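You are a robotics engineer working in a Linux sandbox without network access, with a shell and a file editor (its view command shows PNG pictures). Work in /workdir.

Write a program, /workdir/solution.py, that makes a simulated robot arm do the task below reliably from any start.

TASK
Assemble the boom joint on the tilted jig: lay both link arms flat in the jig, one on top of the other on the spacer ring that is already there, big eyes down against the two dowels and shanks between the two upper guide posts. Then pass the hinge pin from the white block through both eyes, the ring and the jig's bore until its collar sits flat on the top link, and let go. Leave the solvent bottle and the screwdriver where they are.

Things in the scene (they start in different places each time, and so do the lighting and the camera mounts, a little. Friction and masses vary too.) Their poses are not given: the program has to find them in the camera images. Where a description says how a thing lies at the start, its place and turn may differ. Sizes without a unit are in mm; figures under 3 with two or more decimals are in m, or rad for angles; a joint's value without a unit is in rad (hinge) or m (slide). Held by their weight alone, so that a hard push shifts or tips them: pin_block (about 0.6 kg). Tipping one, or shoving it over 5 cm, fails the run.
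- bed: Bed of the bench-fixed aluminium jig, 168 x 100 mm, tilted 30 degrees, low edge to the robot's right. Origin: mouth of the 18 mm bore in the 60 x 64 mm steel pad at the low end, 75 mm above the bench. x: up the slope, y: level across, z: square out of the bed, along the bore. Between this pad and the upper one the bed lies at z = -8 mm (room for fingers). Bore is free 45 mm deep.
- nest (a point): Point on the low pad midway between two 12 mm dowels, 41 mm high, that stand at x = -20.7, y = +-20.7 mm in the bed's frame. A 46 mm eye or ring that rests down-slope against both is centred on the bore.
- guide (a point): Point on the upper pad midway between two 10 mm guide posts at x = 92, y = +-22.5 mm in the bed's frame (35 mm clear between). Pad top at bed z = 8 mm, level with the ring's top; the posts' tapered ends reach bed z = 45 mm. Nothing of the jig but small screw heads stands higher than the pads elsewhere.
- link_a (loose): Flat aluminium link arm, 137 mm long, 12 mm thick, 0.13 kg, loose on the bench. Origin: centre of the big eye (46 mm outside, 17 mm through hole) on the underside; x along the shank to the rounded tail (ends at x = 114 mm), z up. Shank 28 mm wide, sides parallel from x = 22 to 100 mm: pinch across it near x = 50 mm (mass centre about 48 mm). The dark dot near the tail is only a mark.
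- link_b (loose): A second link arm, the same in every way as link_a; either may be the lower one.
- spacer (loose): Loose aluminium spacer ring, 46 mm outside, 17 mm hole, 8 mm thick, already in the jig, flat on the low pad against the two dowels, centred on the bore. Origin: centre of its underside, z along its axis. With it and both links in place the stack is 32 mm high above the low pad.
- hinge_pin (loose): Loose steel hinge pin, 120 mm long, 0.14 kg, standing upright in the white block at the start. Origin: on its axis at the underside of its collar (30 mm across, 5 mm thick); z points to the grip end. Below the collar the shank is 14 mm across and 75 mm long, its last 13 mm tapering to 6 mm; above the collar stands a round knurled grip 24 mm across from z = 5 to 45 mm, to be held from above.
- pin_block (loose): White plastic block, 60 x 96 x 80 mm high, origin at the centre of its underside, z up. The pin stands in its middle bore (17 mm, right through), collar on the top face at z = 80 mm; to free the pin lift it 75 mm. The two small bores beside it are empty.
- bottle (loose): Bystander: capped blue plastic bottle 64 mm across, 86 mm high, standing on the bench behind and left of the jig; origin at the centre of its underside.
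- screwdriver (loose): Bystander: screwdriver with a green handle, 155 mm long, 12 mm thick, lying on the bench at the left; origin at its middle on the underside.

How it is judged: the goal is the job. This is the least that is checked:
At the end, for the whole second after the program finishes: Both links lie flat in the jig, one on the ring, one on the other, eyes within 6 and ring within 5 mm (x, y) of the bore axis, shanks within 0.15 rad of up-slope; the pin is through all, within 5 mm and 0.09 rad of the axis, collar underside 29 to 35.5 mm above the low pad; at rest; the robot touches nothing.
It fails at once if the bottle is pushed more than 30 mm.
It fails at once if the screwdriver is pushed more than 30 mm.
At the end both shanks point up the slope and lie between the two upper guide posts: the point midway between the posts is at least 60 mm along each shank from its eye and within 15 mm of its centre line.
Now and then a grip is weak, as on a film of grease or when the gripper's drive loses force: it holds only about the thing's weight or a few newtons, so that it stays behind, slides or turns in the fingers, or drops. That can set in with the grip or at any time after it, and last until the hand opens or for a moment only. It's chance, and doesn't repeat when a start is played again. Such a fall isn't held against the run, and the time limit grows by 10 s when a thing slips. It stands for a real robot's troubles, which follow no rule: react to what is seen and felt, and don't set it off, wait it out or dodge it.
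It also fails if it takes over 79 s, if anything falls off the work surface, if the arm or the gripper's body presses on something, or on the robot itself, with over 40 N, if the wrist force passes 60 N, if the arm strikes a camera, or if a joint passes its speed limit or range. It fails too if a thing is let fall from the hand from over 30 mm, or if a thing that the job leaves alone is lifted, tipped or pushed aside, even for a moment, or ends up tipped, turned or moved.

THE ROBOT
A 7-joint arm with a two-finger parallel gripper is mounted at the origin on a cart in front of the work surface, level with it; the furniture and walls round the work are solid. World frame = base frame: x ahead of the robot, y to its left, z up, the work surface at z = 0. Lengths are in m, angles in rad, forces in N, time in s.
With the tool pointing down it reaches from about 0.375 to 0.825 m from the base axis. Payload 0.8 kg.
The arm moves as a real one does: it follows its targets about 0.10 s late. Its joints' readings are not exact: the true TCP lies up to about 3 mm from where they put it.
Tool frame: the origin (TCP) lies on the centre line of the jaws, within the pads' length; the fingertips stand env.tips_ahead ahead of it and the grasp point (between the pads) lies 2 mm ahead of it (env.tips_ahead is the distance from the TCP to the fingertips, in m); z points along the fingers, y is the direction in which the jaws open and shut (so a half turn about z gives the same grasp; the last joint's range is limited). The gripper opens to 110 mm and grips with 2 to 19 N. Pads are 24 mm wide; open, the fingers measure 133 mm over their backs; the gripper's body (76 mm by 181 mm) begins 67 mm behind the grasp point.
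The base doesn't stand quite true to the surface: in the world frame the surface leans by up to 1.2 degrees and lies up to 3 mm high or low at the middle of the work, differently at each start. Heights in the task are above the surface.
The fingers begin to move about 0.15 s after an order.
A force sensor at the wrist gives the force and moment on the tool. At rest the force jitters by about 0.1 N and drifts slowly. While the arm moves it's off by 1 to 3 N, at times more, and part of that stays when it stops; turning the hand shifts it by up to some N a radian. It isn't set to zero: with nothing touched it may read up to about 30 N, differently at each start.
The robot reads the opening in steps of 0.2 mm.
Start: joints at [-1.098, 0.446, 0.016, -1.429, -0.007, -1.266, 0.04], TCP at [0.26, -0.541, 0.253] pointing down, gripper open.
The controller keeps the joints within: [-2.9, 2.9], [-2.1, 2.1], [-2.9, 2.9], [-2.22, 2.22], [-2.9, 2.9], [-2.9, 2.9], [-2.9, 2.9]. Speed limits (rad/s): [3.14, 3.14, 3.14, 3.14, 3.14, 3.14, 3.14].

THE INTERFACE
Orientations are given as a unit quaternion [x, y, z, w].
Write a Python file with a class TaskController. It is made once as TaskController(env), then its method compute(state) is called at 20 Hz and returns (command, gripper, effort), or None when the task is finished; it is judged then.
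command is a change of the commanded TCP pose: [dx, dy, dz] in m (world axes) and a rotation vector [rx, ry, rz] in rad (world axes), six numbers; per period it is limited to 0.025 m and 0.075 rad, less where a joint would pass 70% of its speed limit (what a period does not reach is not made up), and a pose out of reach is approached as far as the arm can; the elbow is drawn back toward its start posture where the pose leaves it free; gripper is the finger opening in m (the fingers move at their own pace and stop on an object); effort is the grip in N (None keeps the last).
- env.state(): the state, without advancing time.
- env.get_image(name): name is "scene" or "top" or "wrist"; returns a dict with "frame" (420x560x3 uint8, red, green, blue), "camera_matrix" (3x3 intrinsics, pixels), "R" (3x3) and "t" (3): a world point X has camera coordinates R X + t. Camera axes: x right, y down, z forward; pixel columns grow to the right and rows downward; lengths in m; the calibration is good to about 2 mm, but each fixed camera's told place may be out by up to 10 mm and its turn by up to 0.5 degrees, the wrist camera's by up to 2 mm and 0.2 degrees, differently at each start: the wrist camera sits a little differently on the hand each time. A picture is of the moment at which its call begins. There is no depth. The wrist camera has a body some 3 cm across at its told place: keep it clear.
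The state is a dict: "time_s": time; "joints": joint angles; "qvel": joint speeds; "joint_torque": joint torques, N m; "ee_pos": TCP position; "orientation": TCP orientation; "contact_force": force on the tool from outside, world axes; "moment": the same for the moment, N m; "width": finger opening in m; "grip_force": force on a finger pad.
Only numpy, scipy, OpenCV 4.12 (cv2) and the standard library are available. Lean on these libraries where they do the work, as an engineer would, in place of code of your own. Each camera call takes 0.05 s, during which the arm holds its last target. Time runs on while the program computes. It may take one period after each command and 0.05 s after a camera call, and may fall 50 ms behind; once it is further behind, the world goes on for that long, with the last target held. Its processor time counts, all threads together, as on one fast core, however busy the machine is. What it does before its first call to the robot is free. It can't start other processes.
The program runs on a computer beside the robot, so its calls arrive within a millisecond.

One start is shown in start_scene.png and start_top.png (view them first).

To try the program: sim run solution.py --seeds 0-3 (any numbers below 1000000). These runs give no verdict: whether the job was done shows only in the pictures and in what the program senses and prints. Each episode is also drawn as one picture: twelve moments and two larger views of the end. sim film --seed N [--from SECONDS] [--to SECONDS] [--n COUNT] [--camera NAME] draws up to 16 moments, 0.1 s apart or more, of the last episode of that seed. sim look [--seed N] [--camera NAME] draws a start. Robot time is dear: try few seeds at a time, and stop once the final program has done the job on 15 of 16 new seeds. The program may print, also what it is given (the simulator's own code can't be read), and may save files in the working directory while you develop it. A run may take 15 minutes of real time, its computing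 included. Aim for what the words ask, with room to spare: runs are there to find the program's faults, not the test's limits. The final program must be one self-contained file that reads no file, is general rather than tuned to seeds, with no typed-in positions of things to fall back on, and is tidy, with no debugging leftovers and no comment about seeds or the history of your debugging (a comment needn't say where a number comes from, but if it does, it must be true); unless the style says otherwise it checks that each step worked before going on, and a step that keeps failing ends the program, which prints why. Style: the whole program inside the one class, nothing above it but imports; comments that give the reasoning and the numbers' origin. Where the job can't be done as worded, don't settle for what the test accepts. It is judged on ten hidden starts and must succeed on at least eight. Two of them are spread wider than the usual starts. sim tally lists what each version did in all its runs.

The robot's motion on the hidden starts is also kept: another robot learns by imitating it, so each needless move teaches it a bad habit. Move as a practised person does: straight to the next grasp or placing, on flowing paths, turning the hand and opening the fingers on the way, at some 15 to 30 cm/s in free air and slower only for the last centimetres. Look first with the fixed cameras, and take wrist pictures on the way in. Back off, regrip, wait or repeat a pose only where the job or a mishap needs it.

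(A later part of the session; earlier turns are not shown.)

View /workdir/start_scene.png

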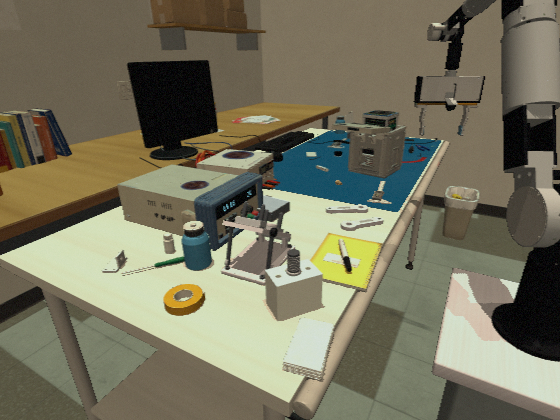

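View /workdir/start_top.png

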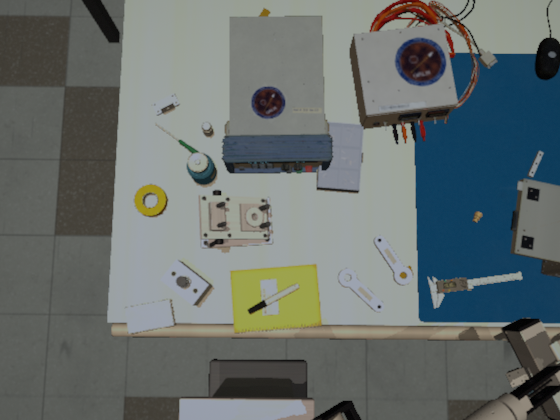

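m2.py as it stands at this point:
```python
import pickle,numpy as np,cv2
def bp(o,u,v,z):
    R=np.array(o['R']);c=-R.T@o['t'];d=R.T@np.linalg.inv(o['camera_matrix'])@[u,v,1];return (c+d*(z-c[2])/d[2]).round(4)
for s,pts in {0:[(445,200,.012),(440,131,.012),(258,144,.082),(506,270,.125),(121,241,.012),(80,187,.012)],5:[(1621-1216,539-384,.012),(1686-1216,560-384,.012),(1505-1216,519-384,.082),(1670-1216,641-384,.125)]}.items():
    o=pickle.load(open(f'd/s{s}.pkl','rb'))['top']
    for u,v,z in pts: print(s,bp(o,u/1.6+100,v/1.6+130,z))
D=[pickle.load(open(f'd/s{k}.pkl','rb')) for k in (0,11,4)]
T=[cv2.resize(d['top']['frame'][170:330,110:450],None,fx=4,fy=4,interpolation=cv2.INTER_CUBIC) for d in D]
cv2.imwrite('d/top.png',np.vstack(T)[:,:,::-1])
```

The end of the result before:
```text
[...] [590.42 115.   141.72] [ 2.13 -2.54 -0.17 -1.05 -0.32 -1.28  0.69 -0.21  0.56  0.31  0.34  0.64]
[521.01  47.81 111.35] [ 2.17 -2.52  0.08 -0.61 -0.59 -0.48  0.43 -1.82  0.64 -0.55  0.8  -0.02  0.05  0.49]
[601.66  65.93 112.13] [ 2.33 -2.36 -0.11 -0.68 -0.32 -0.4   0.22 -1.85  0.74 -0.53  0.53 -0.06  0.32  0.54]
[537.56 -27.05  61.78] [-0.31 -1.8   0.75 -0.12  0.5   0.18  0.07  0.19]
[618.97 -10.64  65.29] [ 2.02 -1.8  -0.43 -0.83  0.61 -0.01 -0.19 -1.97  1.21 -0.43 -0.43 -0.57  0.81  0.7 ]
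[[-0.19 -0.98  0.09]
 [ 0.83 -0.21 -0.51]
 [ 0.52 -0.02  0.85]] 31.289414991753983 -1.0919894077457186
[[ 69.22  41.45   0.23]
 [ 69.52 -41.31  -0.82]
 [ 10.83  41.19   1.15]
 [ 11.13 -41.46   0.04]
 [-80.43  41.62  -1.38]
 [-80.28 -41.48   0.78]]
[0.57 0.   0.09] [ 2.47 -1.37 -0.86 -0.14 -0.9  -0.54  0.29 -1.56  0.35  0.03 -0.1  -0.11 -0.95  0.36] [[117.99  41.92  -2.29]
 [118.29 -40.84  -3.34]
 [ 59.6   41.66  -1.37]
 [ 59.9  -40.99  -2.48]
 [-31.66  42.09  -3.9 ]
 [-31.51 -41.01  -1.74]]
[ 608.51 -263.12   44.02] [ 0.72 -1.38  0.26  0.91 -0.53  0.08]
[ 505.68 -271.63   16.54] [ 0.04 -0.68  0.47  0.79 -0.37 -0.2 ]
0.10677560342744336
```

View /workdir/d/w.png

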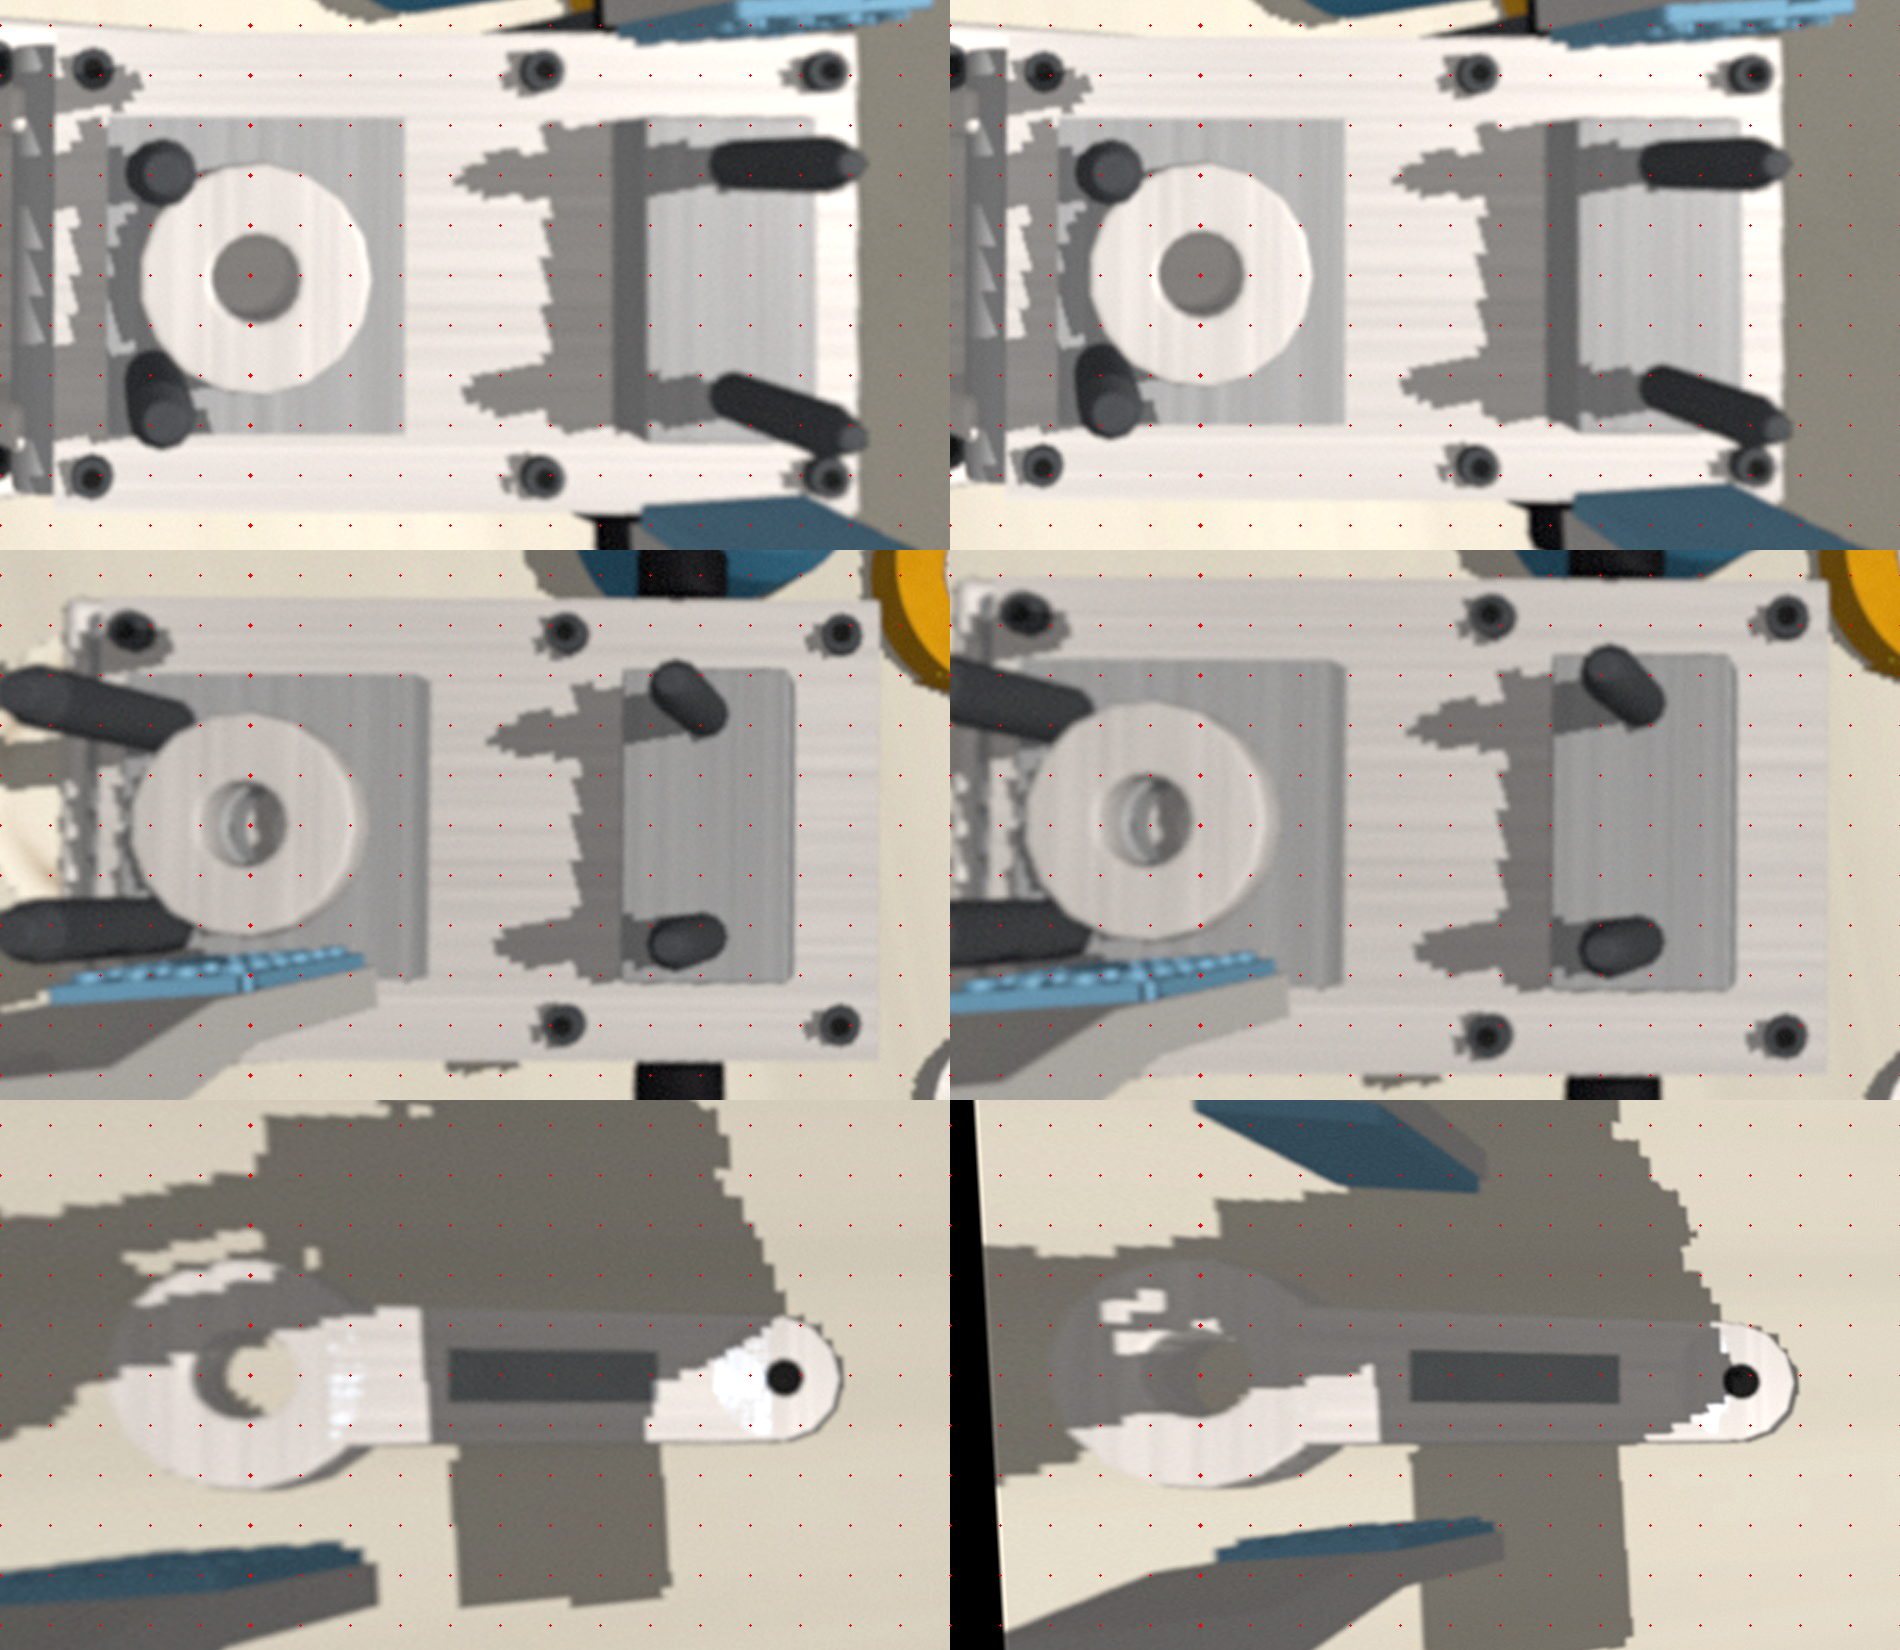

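```bash
cd /workdir; cat > m6.py <<'E'
import pickle,numpy as np,cv2
from scipy.spatial.transform import Rotation as Ro
from scipy.optimize import least_squares
from scipy.ndimage import map_coordinates as mc
log,im=pickle.load(open('d/ex.pkl','rb'))
np.set_printoptions(precision=2,suppress=True,linewidth=150)
def proj(o,X):
    c=(X@np.array(o['R']).T+o['t'])@np.array(o['camera_matrix']).T; return c[...,:2]/c[...,2:]
def edges(img,uv,n,rng,pol):
    g=np.log(cv2.GaussianBlur(img.astype(np.float32),(0,0),.6)+8)
    s=np.arange(-rng,rng+.01,.25); P=uv[:,None]+s[:,None]*n[:,None]
    pr=np.stack([mc(g[...,c],[P[...,1],P[...,0]],order=1) for c in range(3)],-1); d=(pr[:,4:]-pr[:,:-4])
    d=np.where(pol[:,None]==0,np.linalg.norm(d,axis=2)/1.7,pol[:,None]*d.mean(2)); i=d.argmax(1); k=np.arange(len(i))
    w=np.clip(d-.7*d.max(1)[:,None],0,None)*(np.abs(np.arange(d.shape[1])-i[:,None])<8)+1e-12
    return (w*s[2:-2]).sum(1)/w.sum(1),d[k,i]
# straightness
def straight(img,a,b):
    a,b=np.array(a,float),np.array(b,float);u=np.linspace(0,1,60);t=(b-a)/np.linalg.norm(b-a);n=np.tile([t[1],-t[0]],(60,1))
    o,_=edges(img,a+u[:,None]*(b-a),n,6,np.zeros(60)); c=np.polyfit(u,o,2); print('sag px',-c[0]/4,np.std(o-np.polyval(c,u)))
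straight(im[12][1]['frame'],(85,250),(258,5)); straight(im[0][1]['frame'],(3,55),(370,78));straight(im[2][1]['frame'],(521,5),(483,240))
o=pickle.load(open('d/s0.pkl','rb'))['top']; cv2.imwrite('d/t0.png',o['frame'][...,::-1]);straight(o['frame'],(128,135),(118,325))
def circ(x,y,z,r,n,a0=0,a1=2*np.pi,pol=0):
    a=a0+(a1-a0)*(np.arange(n)+.5)/n;return np.c_[x+r*np.cos(a),y+r*np.sin(a),a*0+z,np.cos(a),np.sin(a),a*0,a*0+pol]
def line(a,b,n,pol=0):
    a,b=np.array(a,float),np.array(b,float);u=(np.arange(n)+.5)/n;t=(b-a)/np.linalg.norm(b-a);return np.c_[a+u[:,None]*(b-a),np.tile([t[1],-t[0],0,pol],(n,1))]
def link(m):
    dx,dr,s0,s1,sw,re=m
    return np.vstack([circ(dx,0,12,dr,16,pol=1),line((s0,-sw,12),(s1,-sw,12),12,1),line((s1,sw,12),(s0,sw,12),12,1),line((s1,-sw,12),(s1,sw,12),6,1),line((s0,sw,12),(s0,-sw,12),6,1),
      circ(0,0,12,re,30,.7,5.6),circ(0,0,12,8.5,20),circ(100,0,12,13.85,20,-1.5,1.5),line((22,-14,12),(100,-14,12),12),line((100,14,12),(22,14,12),12)])
def fit(model,m0,ks,poses,name):
    x=np.r_[m0,np.ravel(poses)];nm=len(m0)
    def pts(x,j):
        M=model(x[:nm]);p=x[nm+6*j:nm+6*j+6];R=(Ro.from_euler('z',p[3])*Ro.from_euler('y',p[4])*Ro.from_euler('x',p[5])).as_matrix();o=im[ks[j]][1]
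        X=M[:,:3]*1e-3@R.T+p[:3];T=np.cross([0,0,1],M[:,3:6])@R.T;uv=proj(o,X);t=proj(o,X+T*1e-4)-uv;t/=np.linalg.norm(t,axis=1)[:,None];n=np.c_[-t[:,1],t[:,0]]
        return uv,n,M[:,6]
    x0=x.copy()
    for rng in (9,7,5,4,3,2,2,2):
        E=[]
        for j,k in enumerate(ks):
            uv,n,pol=pts(x,j);o,s=edges(im[k][1]['frame'],uv,n,rng,pol);E.append((uv+n*o[:,None],n,np.clip(s/.04,0,1)))
        f=lambda x:np.concatenate([((pts(x,j)[0]-e)*n).sum(1)*w for j,(e,n,w) in enumerate(E)]+[(x-x0)[:nm]*(3 if rng>4 else .1),(x-x0)[nm:].reshape(-1,6)[:,4:].ravel()*(300 if name=='l' else 10)])
        x=least_squares(f,x,loss='cauchy',f_scale=rng/6,x_scale='jac').x
    print(x[:nm]);print(x[nm:].reshape(-1,6)*[1e3,1e3,1e3,57.3,57.3,57.3]);T=[]
    for j,k in enumerate(ks):
        uv=pts(x,j)[0];a=np.clip(cv2.resize(im[k][1]['frame'],None,fx=3,fy=3,interpolation=cv2.INTER_CUBIC)*1.3,0,255).astype(np.uint8)
        for u in uv: cv2.circle(a,tuple(np.round(u*3+1).astype(int).tolist()),1,(255,0,0),-1)
        c=(uv.mean(0)*3).astype(int);a=np.pad(a,((500,500),(500,500),(0,0)));T.append(a[c[1]+50:c[1]+950,c[0]+200:c[0]+800])
    return np.hstack(T)
A=fit(link,[103,3.5,40,80,5,22.8],[0,2,4],[[.5056,-.2716,.005,.08,0,0]]*3,'l')
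def jig(m):
    a,b,c,y,z,r,p0,p1,pw,lw=m
    return np.vstack([circ(x,s*y,z,r,12,pol=1) for x in(a,b,c) for s in(1,-1)]+[circ(0,0,8,22.8,30,-2,2),circ(0,0,8,8.5,20),line((30,-lw,0),(30,lw,0),10),line((-10,-lw,0),(30,-lw,0),8),line((30,lw,0),(-10,lw,0),8),line((p0,pw,8),(p0,-pw,8),10),line((p1,-pw,8),(p1,pw,8),10),line((p0,-pw,8),(p1,-pw,8),6),line((p1,pw,8),(p0,pw,8),6)]+[circ(92,s*22.5,45,2.5,6) for s in (1,-1)]+[circ(-20.7,s*20.7,41,4,6) for s in (1,-1)])
Bb=fit(jig,[-32,60,118,42,-4,4.3,76,108,32,32],[6,7,10,9,5,11],[[.5735,.0007,.082,1.79,-.53,0]]*6,'j')
cv2.imwrite('d/w.png',np.vstack([A,Bb[:,:1800],Bb[:,1800:]])[...,::-1])
E
python3 m6.py
```

View /workdir/d/w.png

```text
sag px -0.49237057742932916 0.16263424275814023
sag px 0.04526825801505662 0.22302230405852141
sag px -0.5062910234198216 0.08967096179220922
sag px -0.016903001845521605 0.18278402220868986
[102.66   3.22  35.87  75.87   5.37  22.26]
[[ 504.43 -270.02    3.4     4.8     0.01    0.01]
 [ 502.18 -272.13   -1.52    4.11    0.02    0.  ]
 [ 502.87 -272.54    1.43    3.95    0.01    0.01]]
[-32.89  61.36 121.33  42.64  -5.57   4.26  77.38 111.71  32.71  32.55]
[[573.51   5.74  74.73 102.89 -30.02   0.43]
 [573.76   5.19  75.76 102.87 -30.19   0.1 ]
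 [571.69  10.04  77.6  102.91 -30.83  -1.22]
 [571.84  10.59  76.94 102.95 -30.61  -1.03]
 [569.52   7.86  74.83 102.9  -30.76  -0.55]
 [571.53  10.98  77.47 102.91 -30.83  -0.7 ]]
```

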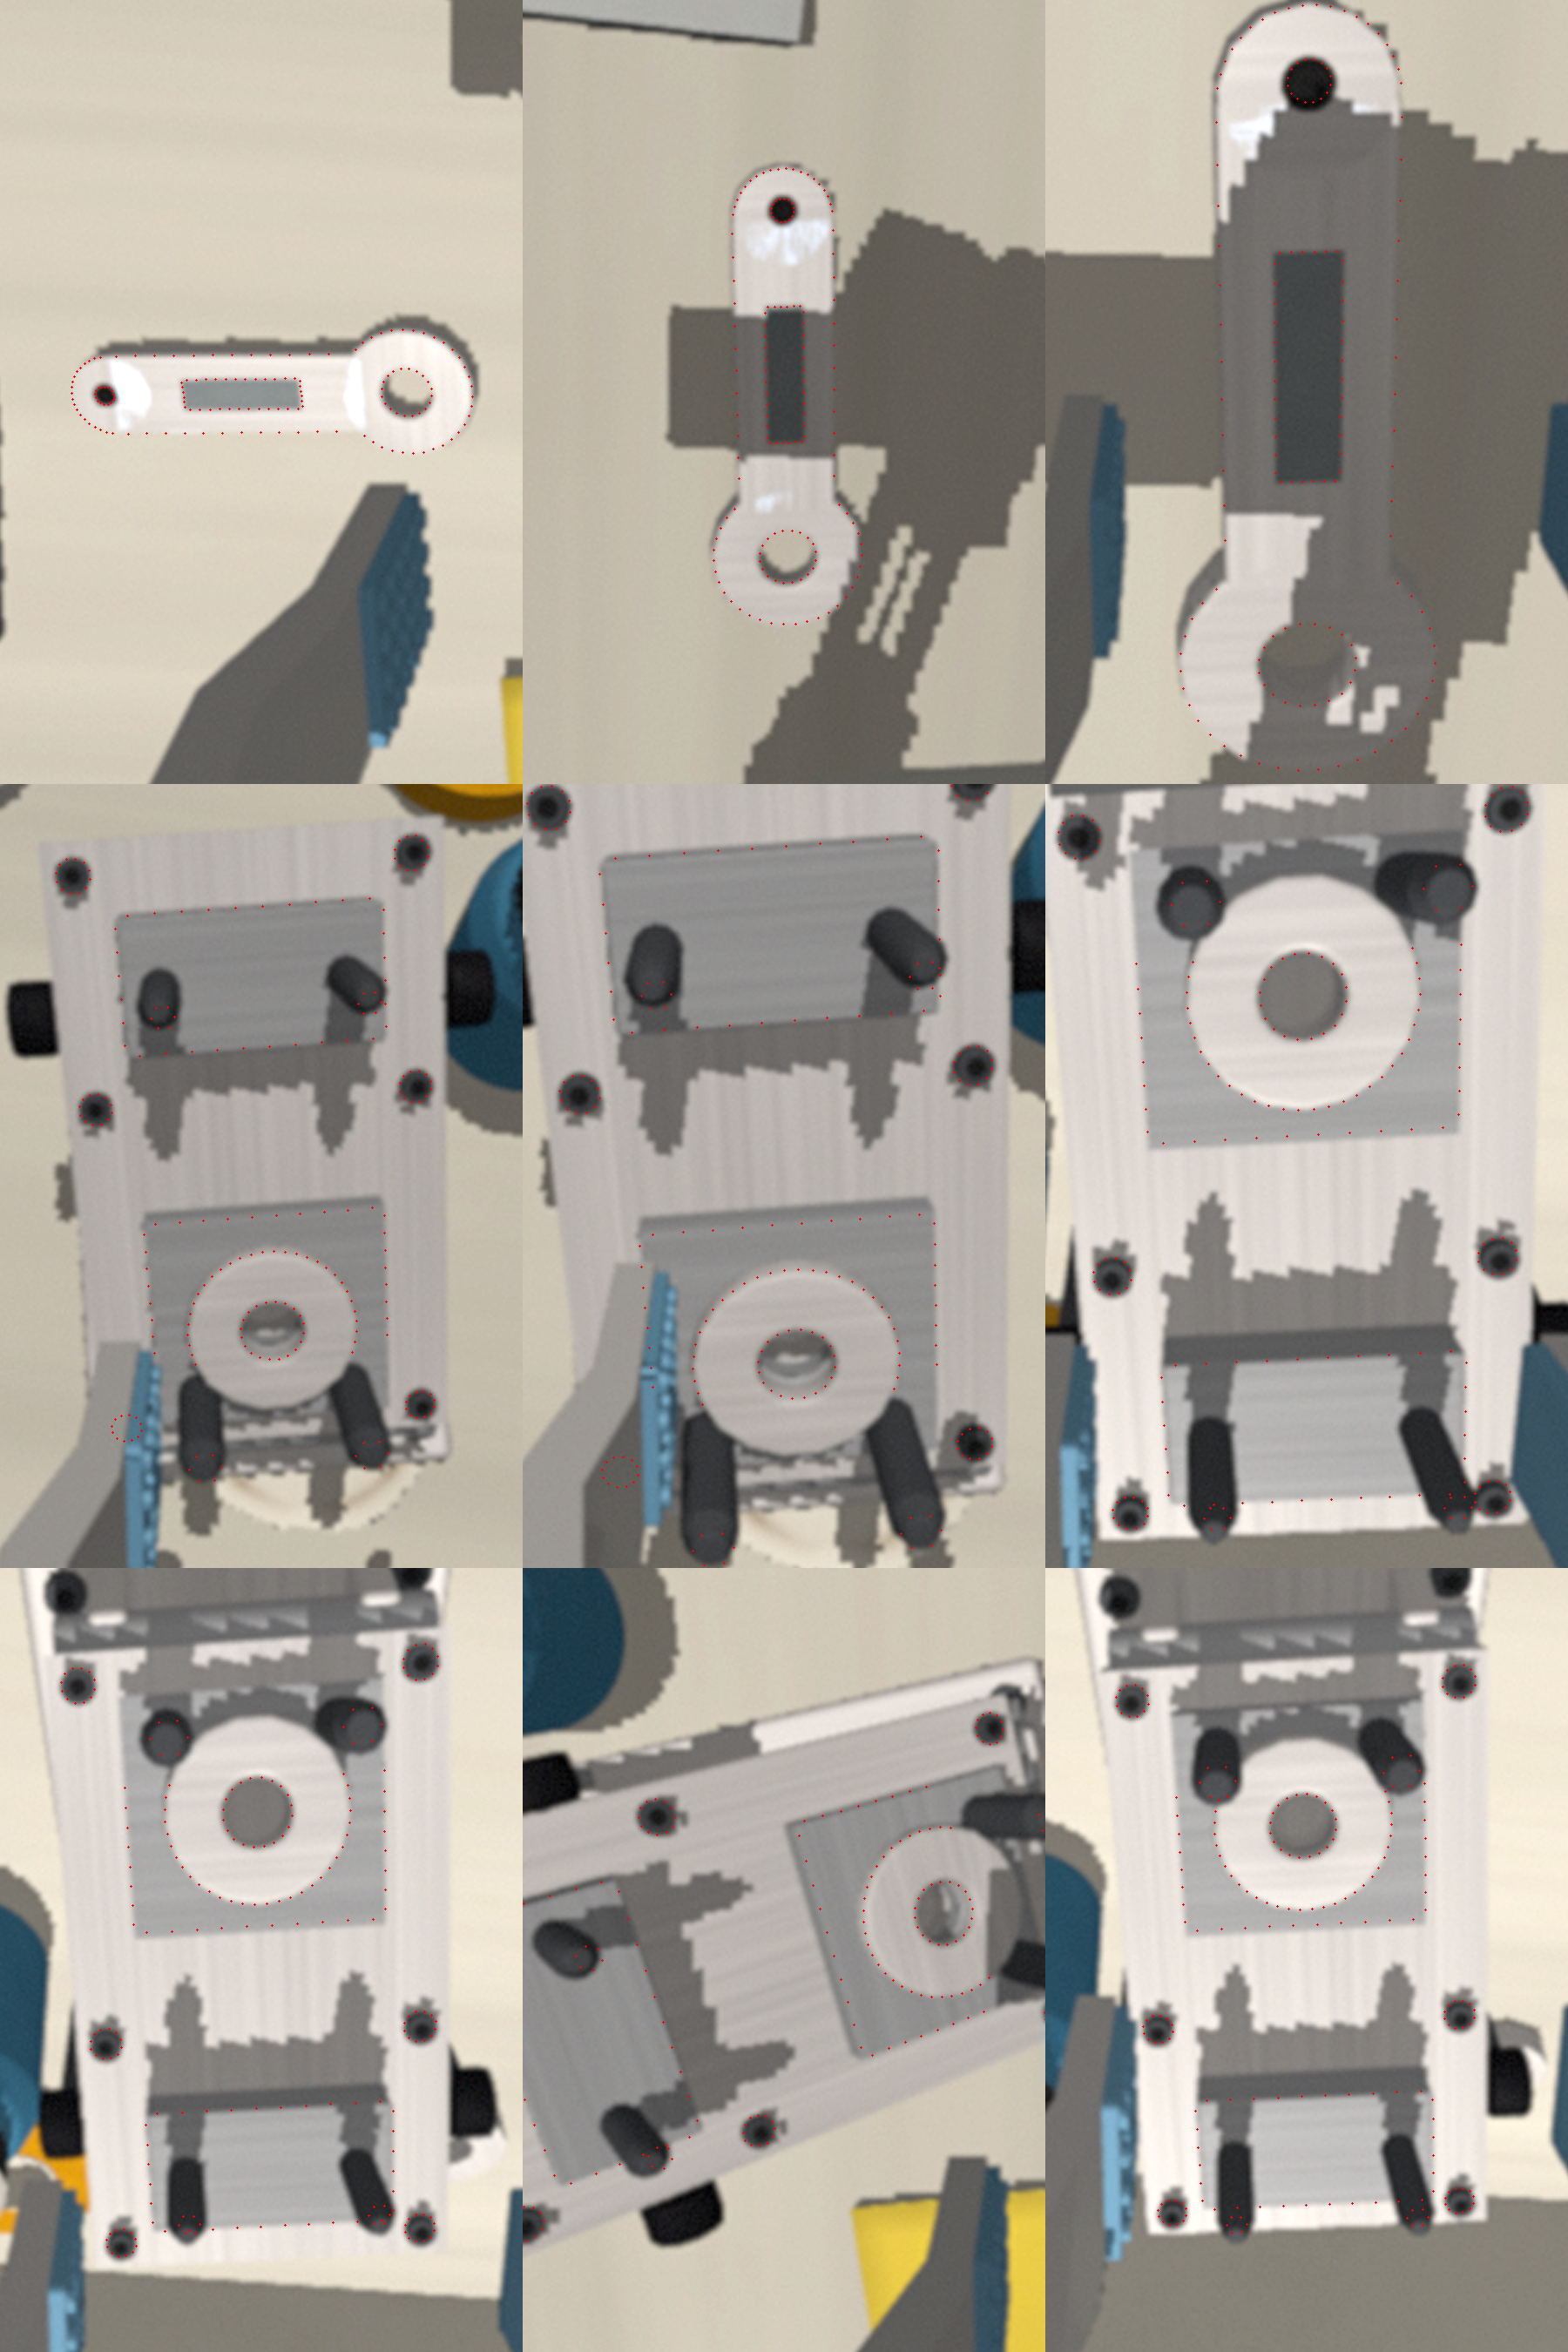

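```bash
cd /workdir; cat > vis.py <<'E'
import cv2
import numpy as np
from scipy.spatial.transform import Rotation


class TaskController:
    # ---------------------------------------------------------------- geometry helpers

    @staticmethod
    def frame(xyz=(0, 0, 0), yaw=0.0, pitch=0.0):
        """4x4 pose, turned by yaw about z and then by pitch about its own y."""
        T = np.eye(4)
        c, s, cp, sp = np.cos(yaw), np.sin(yaw), np.cos(pitch), np.sin(pitch)
        T[:3, :3] = [[c * cp, -s, c * sp], [s * cp, c, s * sp], [-sp, 0, cp]]
        T[:3, 3] = xyz
        return T

    @staticmethod
    def apply(T, points):
        """Points carried by one pose or by a stack of poses."""
        points = np.asarray(points, float)
        moved = np.atleast_2d(points) @ np.swapaxes(T[..., :3, :3], -1, -2) + T[..., None, :3, 3]
        return moved[..., 0, :] if points.ndim == 1 else moved

    @staticmethod
    def heading(T):
        return np.arctan2(T[1, 0], T[0, 0])

    # ---------------------------------------------------------------- edge models

    @staticmethod
    def arc(x, y, z, radius, count, dark=0, span=(0, 2 * np.pi)):
        a = span[0] + (span[1] - span[0]) * (np.arange(count) + 0.5) / count
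        c, s, one = np.cos(a), np.sin(a), np.ones(count)
        return np.c_[np.c_[x + radius * c, y + radius * s, z * one] / 1000, -s, c, 0 * one, dark * one]

    @staticmethod
    def line(a, b, count, dark=0):
        a, b = np.array(a) / 1000, np.array(b) / 1000
        u = (np.arange(count)[:, None] + 0.5) / count
        return np.c_[a + u * (b - a), np.tile([*(b - a) / np.linalg.norm(b - a), dark], (count, 1))]

    def rectangle(self, x0, x1, half, z, counts, dark=0):
        c = [(x0, -half, z), (x1, -half, z), (x1, half, z), (x0, half, z)]
        return np.vstack([self.line(c[i], c[(i + 1) % 4], counts[i % 2], dark) for i in range(4)])

    def build_models(self):
        arc, line, rectangle = self.arc, self.line, self.rectangle
        self.link_outline = np.vstack([
            arc(0, 0, 12, 22.8, 24, span=(0.75, 2 * np.pi - 0.75)), arc(0, 0, 12, 8.5, 14),
            arc(100, 0, 12, 13.9, 10, span=(-1.5, 1.5)),
            line((22, -14, 12), (100, -14, 12), 10), line((100, 14, 12), (22, 14, 12), 10)])
        self.link_model = np.vstack([
            self.link_outline, arc(103, 0, 12, 3.9, 20, 1), rectangle(36, 76, 5.5, 12, (12, 6), 1)])
        self.screws = np.array([(x, y, -5) for x in (-32, 60, 120) for y in (-42, 42)], float)
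        self.jig_model = np.vstack(
            [arc(*screw, 4.3, 14, 1) for screw in self.screws]
            + [line((-10, -32, 0), (30, -32, 0), 7), line((30, 32, 0), (-10, 32, 0), 7),
               rectangle(76, 110, 32, 8, (5, 8))])
        self.ring_model = np.vstack([arc(0, 0, 8, 22.8, 18, span=(-1.9, 1.9)), arc(0, 0, 8, 8.5, 14)])
        self.block_model = np.vstack([
            rectangle(-48, 48, 30, 80, (14, 9)), arc(0, 0, 125, 11.9, 28, 1),
            arc(-33, 0, 80, 5, 12, 1), arc(33, 0, 80, 5, 12, 1)])

    # ---------------------------------------------------------------- vision

    class View:
        """One picture with its camera."""

        def __init__(self, shot, distortion=0.0):
            self.K = np.array(shot["camera_matrix"], float)
            self.R, self.t = np.array(shot["R"], float), np.array(shot["t"], float)
            self.centre = -self.R.T @ self.t
            self.distortion = distortion
            self.frame = shot["frame"]
            self.rgb = cv2.GaussianBlur(self.frame.astype(np.float32), (0, 0), 0.6) + 8
            self.log = cv2.log(cv2.cvtColor(self.rgb, cv2.COLOR_RGB2GRAY))
            self.free = np.ones(self.log.shape, np.uint8)

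        def project(self, points):
            c = points @ self.R.T + self.t
            xy = c[..., :2] / np.maximum(c[..., 2:], 1e-3)
            xy *= 1 + self.distortion * np.minimum((xy * xy).sum(-1, keepdims=True), 1)
            return xy * np.diag(self.K)[:2] + self.K[:2, 2]

        def on_plane(self, pixels, height):
            rays = np.c_[pixels, np.ones(len(pixels))] @ np.linalg.inv(self.K).T @ self.R
            return self.centre + rays * ((height - self.centre[2]) / rays[:, 2:])

        def hide(self, points):
            hull = cv2.convexHull(np.clip(self.project(points), -3000, 3000).astype(np.int32))
            cv2.fillConvexPoly(self.free, hull, 0)

        @staticmethod
        def sample(image, pixels):
            return cv2.remap(image, pixels.astype(np.float32), None, cv2.INTER_LINEAR,
                             borderMode=cv2.BORDER_REPLICATE)

        def sees(self, pixels):
            return cv2.remap(self.free, pixels[None].astype(np.float32), None, cv2.INTER_NEAREST)[0] > 0

    def edges_in(self, view, model, T):
        """Pixels of the model's points and the unit normals there, pointing to the outside."""
        pixels = view.project(self.apply(T, model[:, :3]))
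        along = view.project(self.apply(T, model[:, :3] + 1e-4 * model[:, 3:6])) - pixels
        along /= np.sqrt((along * along).sum(-1, keepdims=True)) + 1e-12
        return pixels, np.stack([-along[..., 1], along[..., 0]], -1)

    @staticmethod
    def contrast(view, model, pixels, normals, reach):
        step = view.sample(view.log, pixels + reach * normals) - view.sample(view.log, pixels - reach * normals)
        return np.where(model[:, 6] > 0, np.clip(step / 0.2, -1, 1), 0.5 * np.minimum(abs(step) / 0.06, 1)).mean(-1)

    def refine(self, view, model, T, shift, turn, ranges=(4, 3, 2, 1.5)):
        sigma = np.r_[np.broadcast_to(shift, 3), np.broadcast_to(turn, 3)] + 1e-7
        pivot = model[:, :3].mean(0)
        dark = model[:, 6] > 0
        rows = np.arange(len(model))

        def moved(x):
            D = np.tile(np.eye(4), (len(x), 1, 1))
            D[:, :3, :3] = Rotation.from_rotvec(x[:, 3:]).as_matrix()
            D[:, :3, 3] = x[:, :3] + pivot - D[:, :3, :3] @ pivot
            return T @ D

        x = np.zeros(6)
        for reach in ranges:
            poses = moved(x + np.vstack([np.zeros(6), 1e-5 * np.eye(6)]))
            pixels, normals = self.edges_in(view, model, poses[0])
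            J = ((view.project(self.apply(poses[1:], model[:, :3])) - pixels) * normals).sum(-1).T / 1e-5
            s = np.arange(-reach - 1, reach + 1.01, 0.5)
            profile = view.sample(view.rgb, pixels[:, None] + s[:, None] * normals[:, None])
            slope = profile[:, 2:] - profile[:, :-2]
            level = (profile[:, 2:] + profile[:, :-2]).mean(-1) / 2
            slope = np.where(dark[:, None], slope.mean(-1), np.sqrt((slope ** 2).mean(-1)))
            peak = (slope[:, 1:-1] >= slope[:, :-2]) & (slope[:, 1:-1] > slope[:, 2:])
            strength = np.clip((slope / level)[:, 1:-1] * peak, 0, None)
            merit = np.sqrt(np.minimum(strength, 0.15)) * np.exp(-0.5 * (s[2:-2] / reach) ** 2)
            k = merit.argmax(1)
            a, b, c = (slope[rows, k + i] for i in range(3))
            offset = s[k + 2] + 0.5 * np.clip(0.5 * (a - c) / np.minimum(a - 2 * b + c, -1e-6), -1, 1)
            visible = view.sees(pixels)
            trust = visible * np.clip(strength[rows, k] / np.where(dark, 0.08, 0.05), 0, 1) * np.where(dark, 1, 0.5)
            step = np.zeros(6)
            for _ in range(4):
                miss = offset - J @ step
                weight = trust / (1 + (miss / (0.3 * reach)) ** 2) ** 2
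                H = (J.T * weight) @ J + np.diag(sigma ** -2.0)
                step = np.linalg.solve(H, (J.T * weight) @ offset - x / sigma ** 2)
            x += step
        hit = (abs(offset - J @ step) < 0.8) & (strength[rows, k] > np.where(dark, 0.05, 0.012)) & visible
        vote = np.where(dark, 1, 0.5)
        quality = vote @ hit / max(vote @ visible, 0.4 * vote.sum())
        return moved(x[None])[0], quality

    def track(self, view, model, T, window, shift, turn):
        """Find the model within `window` metres of where T puts it."""
        middle = self.apply(T, model[:, :3].mean(0))
        depth = (view.R @ middle + view.t)[2]
        if depth < 0.05:
            return T, 0.0
        scale = view.K[0, 0] / depth
        pixels, normals = self.edges_in(view, model, T)
        visible = view.sees(pixels)
        if visible.sum() < 20:
            return T, 0.0
        span = np.arange(-(window * scale // 2), window * scale // 2 + 1) * 2
        grid = np.stack(np.meshgrid(span, span), -1).reshape(-1, 2).astype(np.float32)
        score = self.contrast(view, model[visible], pixels[visible].astype(np.float32) + grid[:, None],
                              normals[visible].astype(np.float32), 2.0)
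        T = T.copy()
        T[:3, 3] += view.R[:2].T @ grid[score.argmax()] / scale
        return self.refine(view, model, T, shift, turn)

    def dark_spots(self, view):
        depth = cv2.GaussianBlur(view.log, (0, 0), 3.0) - cv2.GaussianBlur(view.log, (0, 0), 1.0)
        v, u = np.nonzero((depth == cv2.dilate(depth, np.ones((5, 5)))) & (depth > 0.07))
        around = np.stack([depth[np.clip(v + j, 0, depth.shape[0] - 1), np.clip(u + i, 0, depth.shape[1] - 1)]
                           for i, j in ((-1, 0), (1, 0), (0, -1), (0, 1))])
        bend = 2 * depth[v, u] - around[::2] - around[1::2] + 1e-6
        pixels = np.c_[u, v] + (0.5 * (around[1::2] - around[::2]) / bend).T
        ground = view.on_plane(pixels, 0.05)
        reach = np.hypot(ground[:, 0], ground[:, 1])
        keep = (ground[:, 0] > 0.28) & (reach < 0.85) & (bend.min(0) > 0.3 * bend.max(0))
        return pixels[keep]

    def search(self, view, model, spots, anchors, rest, headings, count):
        """Try each anchor of the model on each spot at each heading; best distinct fits first."""
        turned = np.array([self.frame(yaw=a) @ rest for a in headings])
        poses = []
        for anchor in anchors:
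            arms = self.apply(turned, np.array(anchor) / 1000)
            stack = np.tile(turned, (len(spots), 1, 1, 1))
            stack[..., :3, 3] += view.on_plane(spots, arms[0, 2])[:, None] - arms
            poses.append(stack.reshape(-1, 4, 4))
        poses = np.concatenate(poses)
        thin = model[::3]
        score = np.concatenate([self.contrast(view, thin, *self.edges_in(view, thin, part), 1.2)
                                for part in np.array_split(poses, len(poses) // 2000 + 1)])
        middles = self.apply(poses, model[:, :3].mean(0))
        fits = []
        for _ in range(count):
            best = score.argmax()
            T, quality = self.refine(view, model, poses[best], (0.005, 0.005, 0), (0, 0, 0.1), (2, 1.5, 1))
            merit = self.contrast(view, model, *self.edges_in(view, model, T[None]), 1.2)[0]
            fits.append((T, quality, merit))
            score[np.linalg.norm(middles - middles[best], axis=1) < 0.02] = -1
        return sorted(fits, key=lambda fit: -fit[1]-fit[2])
E
cat > t1.py <<'E'
import pickle,numpy as np,cv2,time
from vis import *
cv2.setNumThreads(1)
c=TaskController();c.build_models();np.set_printoptions(precision=3,suppress=True)
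def draw(v,fits,k=2,box=(130,370,100,480)):
    a=np.clip(cv2.resize(v.frame,None,fx=k,fy=k,interpolation=cv2.INTER_CUBIC)*1.2,0,255).astype(np.uint8)
    for m,T in fits:
        for u in v.project(c.apply(T,m[:,:3])): cv2.circle(a,tuple(np.round(u*k+(k-1)/2).astype(int).tolist()),0,(255,0,0),-1)
    return a[box[0]*k:box[1]*k,box[2]*k:box[3]*k]
A=[];out=[]
for s in range(12):
    t=time.time();v=c.View(pickle.load(open(f'd/s{s}.pkl','rb'))['top']);sp=c.dark_spots(v)
    L=c.search(v,c.link_model,sp,[(103,0,12)],np.eye(4),np.radians(np.arange(0,360,4)),5)
    jm=np.vstack([c.jig_model,c.ring_model])
    J=c.search(v,jm,sp,c.screws[2:4],c.frame((0,0,.075),0,-np.pi/6),np.radians(np.arange(40,141,2)),3)
    B=c.search(v,c.block_model,sp,[(33,0,80)],np.eye(4),np.radians(np.arange(0,360,6)),4)
    print(s,len(sp),round(time.time()-t,2),*[[(round(float(q),2),round(float(m),2)) for T,q,m in X[:3]] for X in (L,J,B)])
    print('   ',*[np.r_[T[:2,3],c.heading(T)] for T in (L[0][0],L[1][0],J[0][0],B[0][0])])
    out.append((L[0][0],L[1][0],J[0][0],B[0][0]))
    A.append(draw(v,[(c.link_model,L[0][0]),(c.link_model,L[1][0]),(jm,J[0][0]),(c.block_model,B[0][0])],box=(170,340,110,450)))
pickle.dump(out,open('d/lay.pkl','wb'))
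cv2.imwrite('d/w.png',np.vstack([np.hstack(A[i:i+3]) for i in range(0,12,3)])[...,::-1])
E
OMP_NUM_THREADS=1 python3 t1.py
```

View /workdir/d/w.png

```text
0 133 0.72 [(0.89, 0.62), (0.88, 0.61), (0.68, 0.55)] [(0.9, 0.75), (0.4, 0.45), (0.36, 0.38)] [(0.77, 0.64), (0.53, 0.58), (0.36, 0.5)]
    [0.445 0.212 0.645] [ 0.507 -0.274  0.083] [0.579 0.006 1.77 ] [ 0.401 -0.337 -1.49 ]
1 128 0.83 [(0.93, 0.67), (0.93, 0.63), (0.62, 0.53)] [(0.92, 0.76), (0.47, 0.39), (0.38, 0.4)] [(0.77, 0.68), (0.4, 0.5), (0.36, 0.53)]
    [ 0.457  0.187 -1.018] [ 0.538 -0.342 -0.259] [ 0.567 -0.082  1.814] [ 0.454 -0.326 -1.582]
2 126 0.6 [(0.84, 0.67), (0.84, 0.63), (0.66, 0.56)] [(0.85, 0.75), (0.49, 0.52), (0.4, 0.5)] [(0.6, 0.58), (0.41, 0.54), (0.4, 0.54)]
    [ 0.6   -0.356  1.756] [ 0.503 -0.226 -2.788] [0.585 0.029 1.953] [0.514 0.239 1.36 ]
3 135 0.59 [(0.91, 0.69), (0.6, 0.53), (0.59, 0.53)] [(0.93, 0.76), (0.35, 0.43), (0.23, 0.4)] [(0.83, 0.72), (0.44, 0.55), (0.34, 0.58)]
    [0.493 0.217 2.356] [ 0.729 -0.128  1.668] [ 0.601 -0.022  1.513] [ 0.515 -0.346 -1.986]
4 116 0.48 [(0.79, 0.51), (0.49, 0.49), (0.46, 0.51)] [(0.91, 0.77), (0.39, 0.38), (0.32, 0.36)] [(0.75, 0.6), (0.48, 0.53), (0.37, 0.44)]
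    [ 0.537 -0.309  1.61 ] [ 0.728 -0.006  1.98 ] [ 0.54  -0.005  1.861] [0.493 0.247 1.483]
5 121 0.56 [(0.92, 0.59), (0.82, 0.57), (0.59, 0.54)] [(0.87, 0.76), (0.45, 0.46), (0.35, 0.37)] [(0.87, 0.64), (0.37, 0.49), (0.37, 0.49)]
    [0.465 0.12  0.218] [ 0.557 -0.231 -1.887] [ 0.581 -0.054  1.711] [ 0.396 -0.283 -1.933]
6 118 0.51 [(0.8, 0.51), (0.48, 0.51), (0.44, 0.51)] [(0.97, 0.75), (0.49, 0.42), (0.38, 0.39)] [(0.79, 0.64), (0.49, 0.49), (0.33, 0.47)]
    [ 0.415 -0.331 -0.356] [ 0.516  0.093 -0.122] [0.567 0.011 1.69 ] [0.452 0.23  1.464]
7 124 0.54 [(0.88, 0.58), (0.63, 0.54), (0.51, 0.56)] [(0.93, 0.76), (0.41, 0.37), (0.33, 0.4)] [(0.79, 0.62), (0.35, 0.57), (0.38, 0.48)]
    [ 0.556 -0.357  0.002] [ 0.723 -0.121  1.59 ] [ 0.589 -0.029  1.986] [ 0.47  -0.303  1.282]
8 114 0.52 [(0.91, 0.58), (0.79, 0.54), (0.67, 0.52)] [(0.96, 0.76), (0.44, 0.38), (0.37, 0.35)] [(0.73, 0.64), (0.4, 0.51), (0.35, 0.52)]
    [ 0.499 -0.368  0.129] [0.424 0.228 0.212] [0.558 0.053 1.883] [ 0.383 -0.268 -1.86 ]
9 123 0.49 [(0.83, 0.6), (0.86, 0.56), (0.63, 0.56)] [(0.96, 0.77), (0.44, 0.45), (0.33, 0.35)] [(0.84, 0.63), (0.41, 0.57), (0.43, 0.54)]
    [ 0.374 -0.292 -0.43 ] [ 0.519 -0.273  2.52 ] [ 0.605 -0.073  1.532] [0.506 0.126 1.057]
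10 117 0.92 [(0.96, 0.61), (0.84, 0.66), (0.43, 0.5)] [(0.93, 0.77), (0.43, 0.37), (0.32, 0.34)] [(0.89, 0.72), (0.37, 0.45), (0.33, 0.42)]
    [0.495 0.248 2.739] [ 0.571 -0.221 -1.818] [0.543 0.036 1.561] [ 0.463 -0.332 -1.135]
11 152 0.99 [(0.87, 0.63), (0.83, 0.61), (0.59, 0.61)] [(0.9, 0.73), (0.51, 0.51), (0.39, 0.45)] [(0.87, 0.7), (0.57, 0.59), (0.4, 0.48)]
    [ 0.407 -0.235 -1.49 ] [ 0.542  0.135 -2.288] [ 0.577 -0.088  1.519] [ 0.497 -0.242 -1.563]
```

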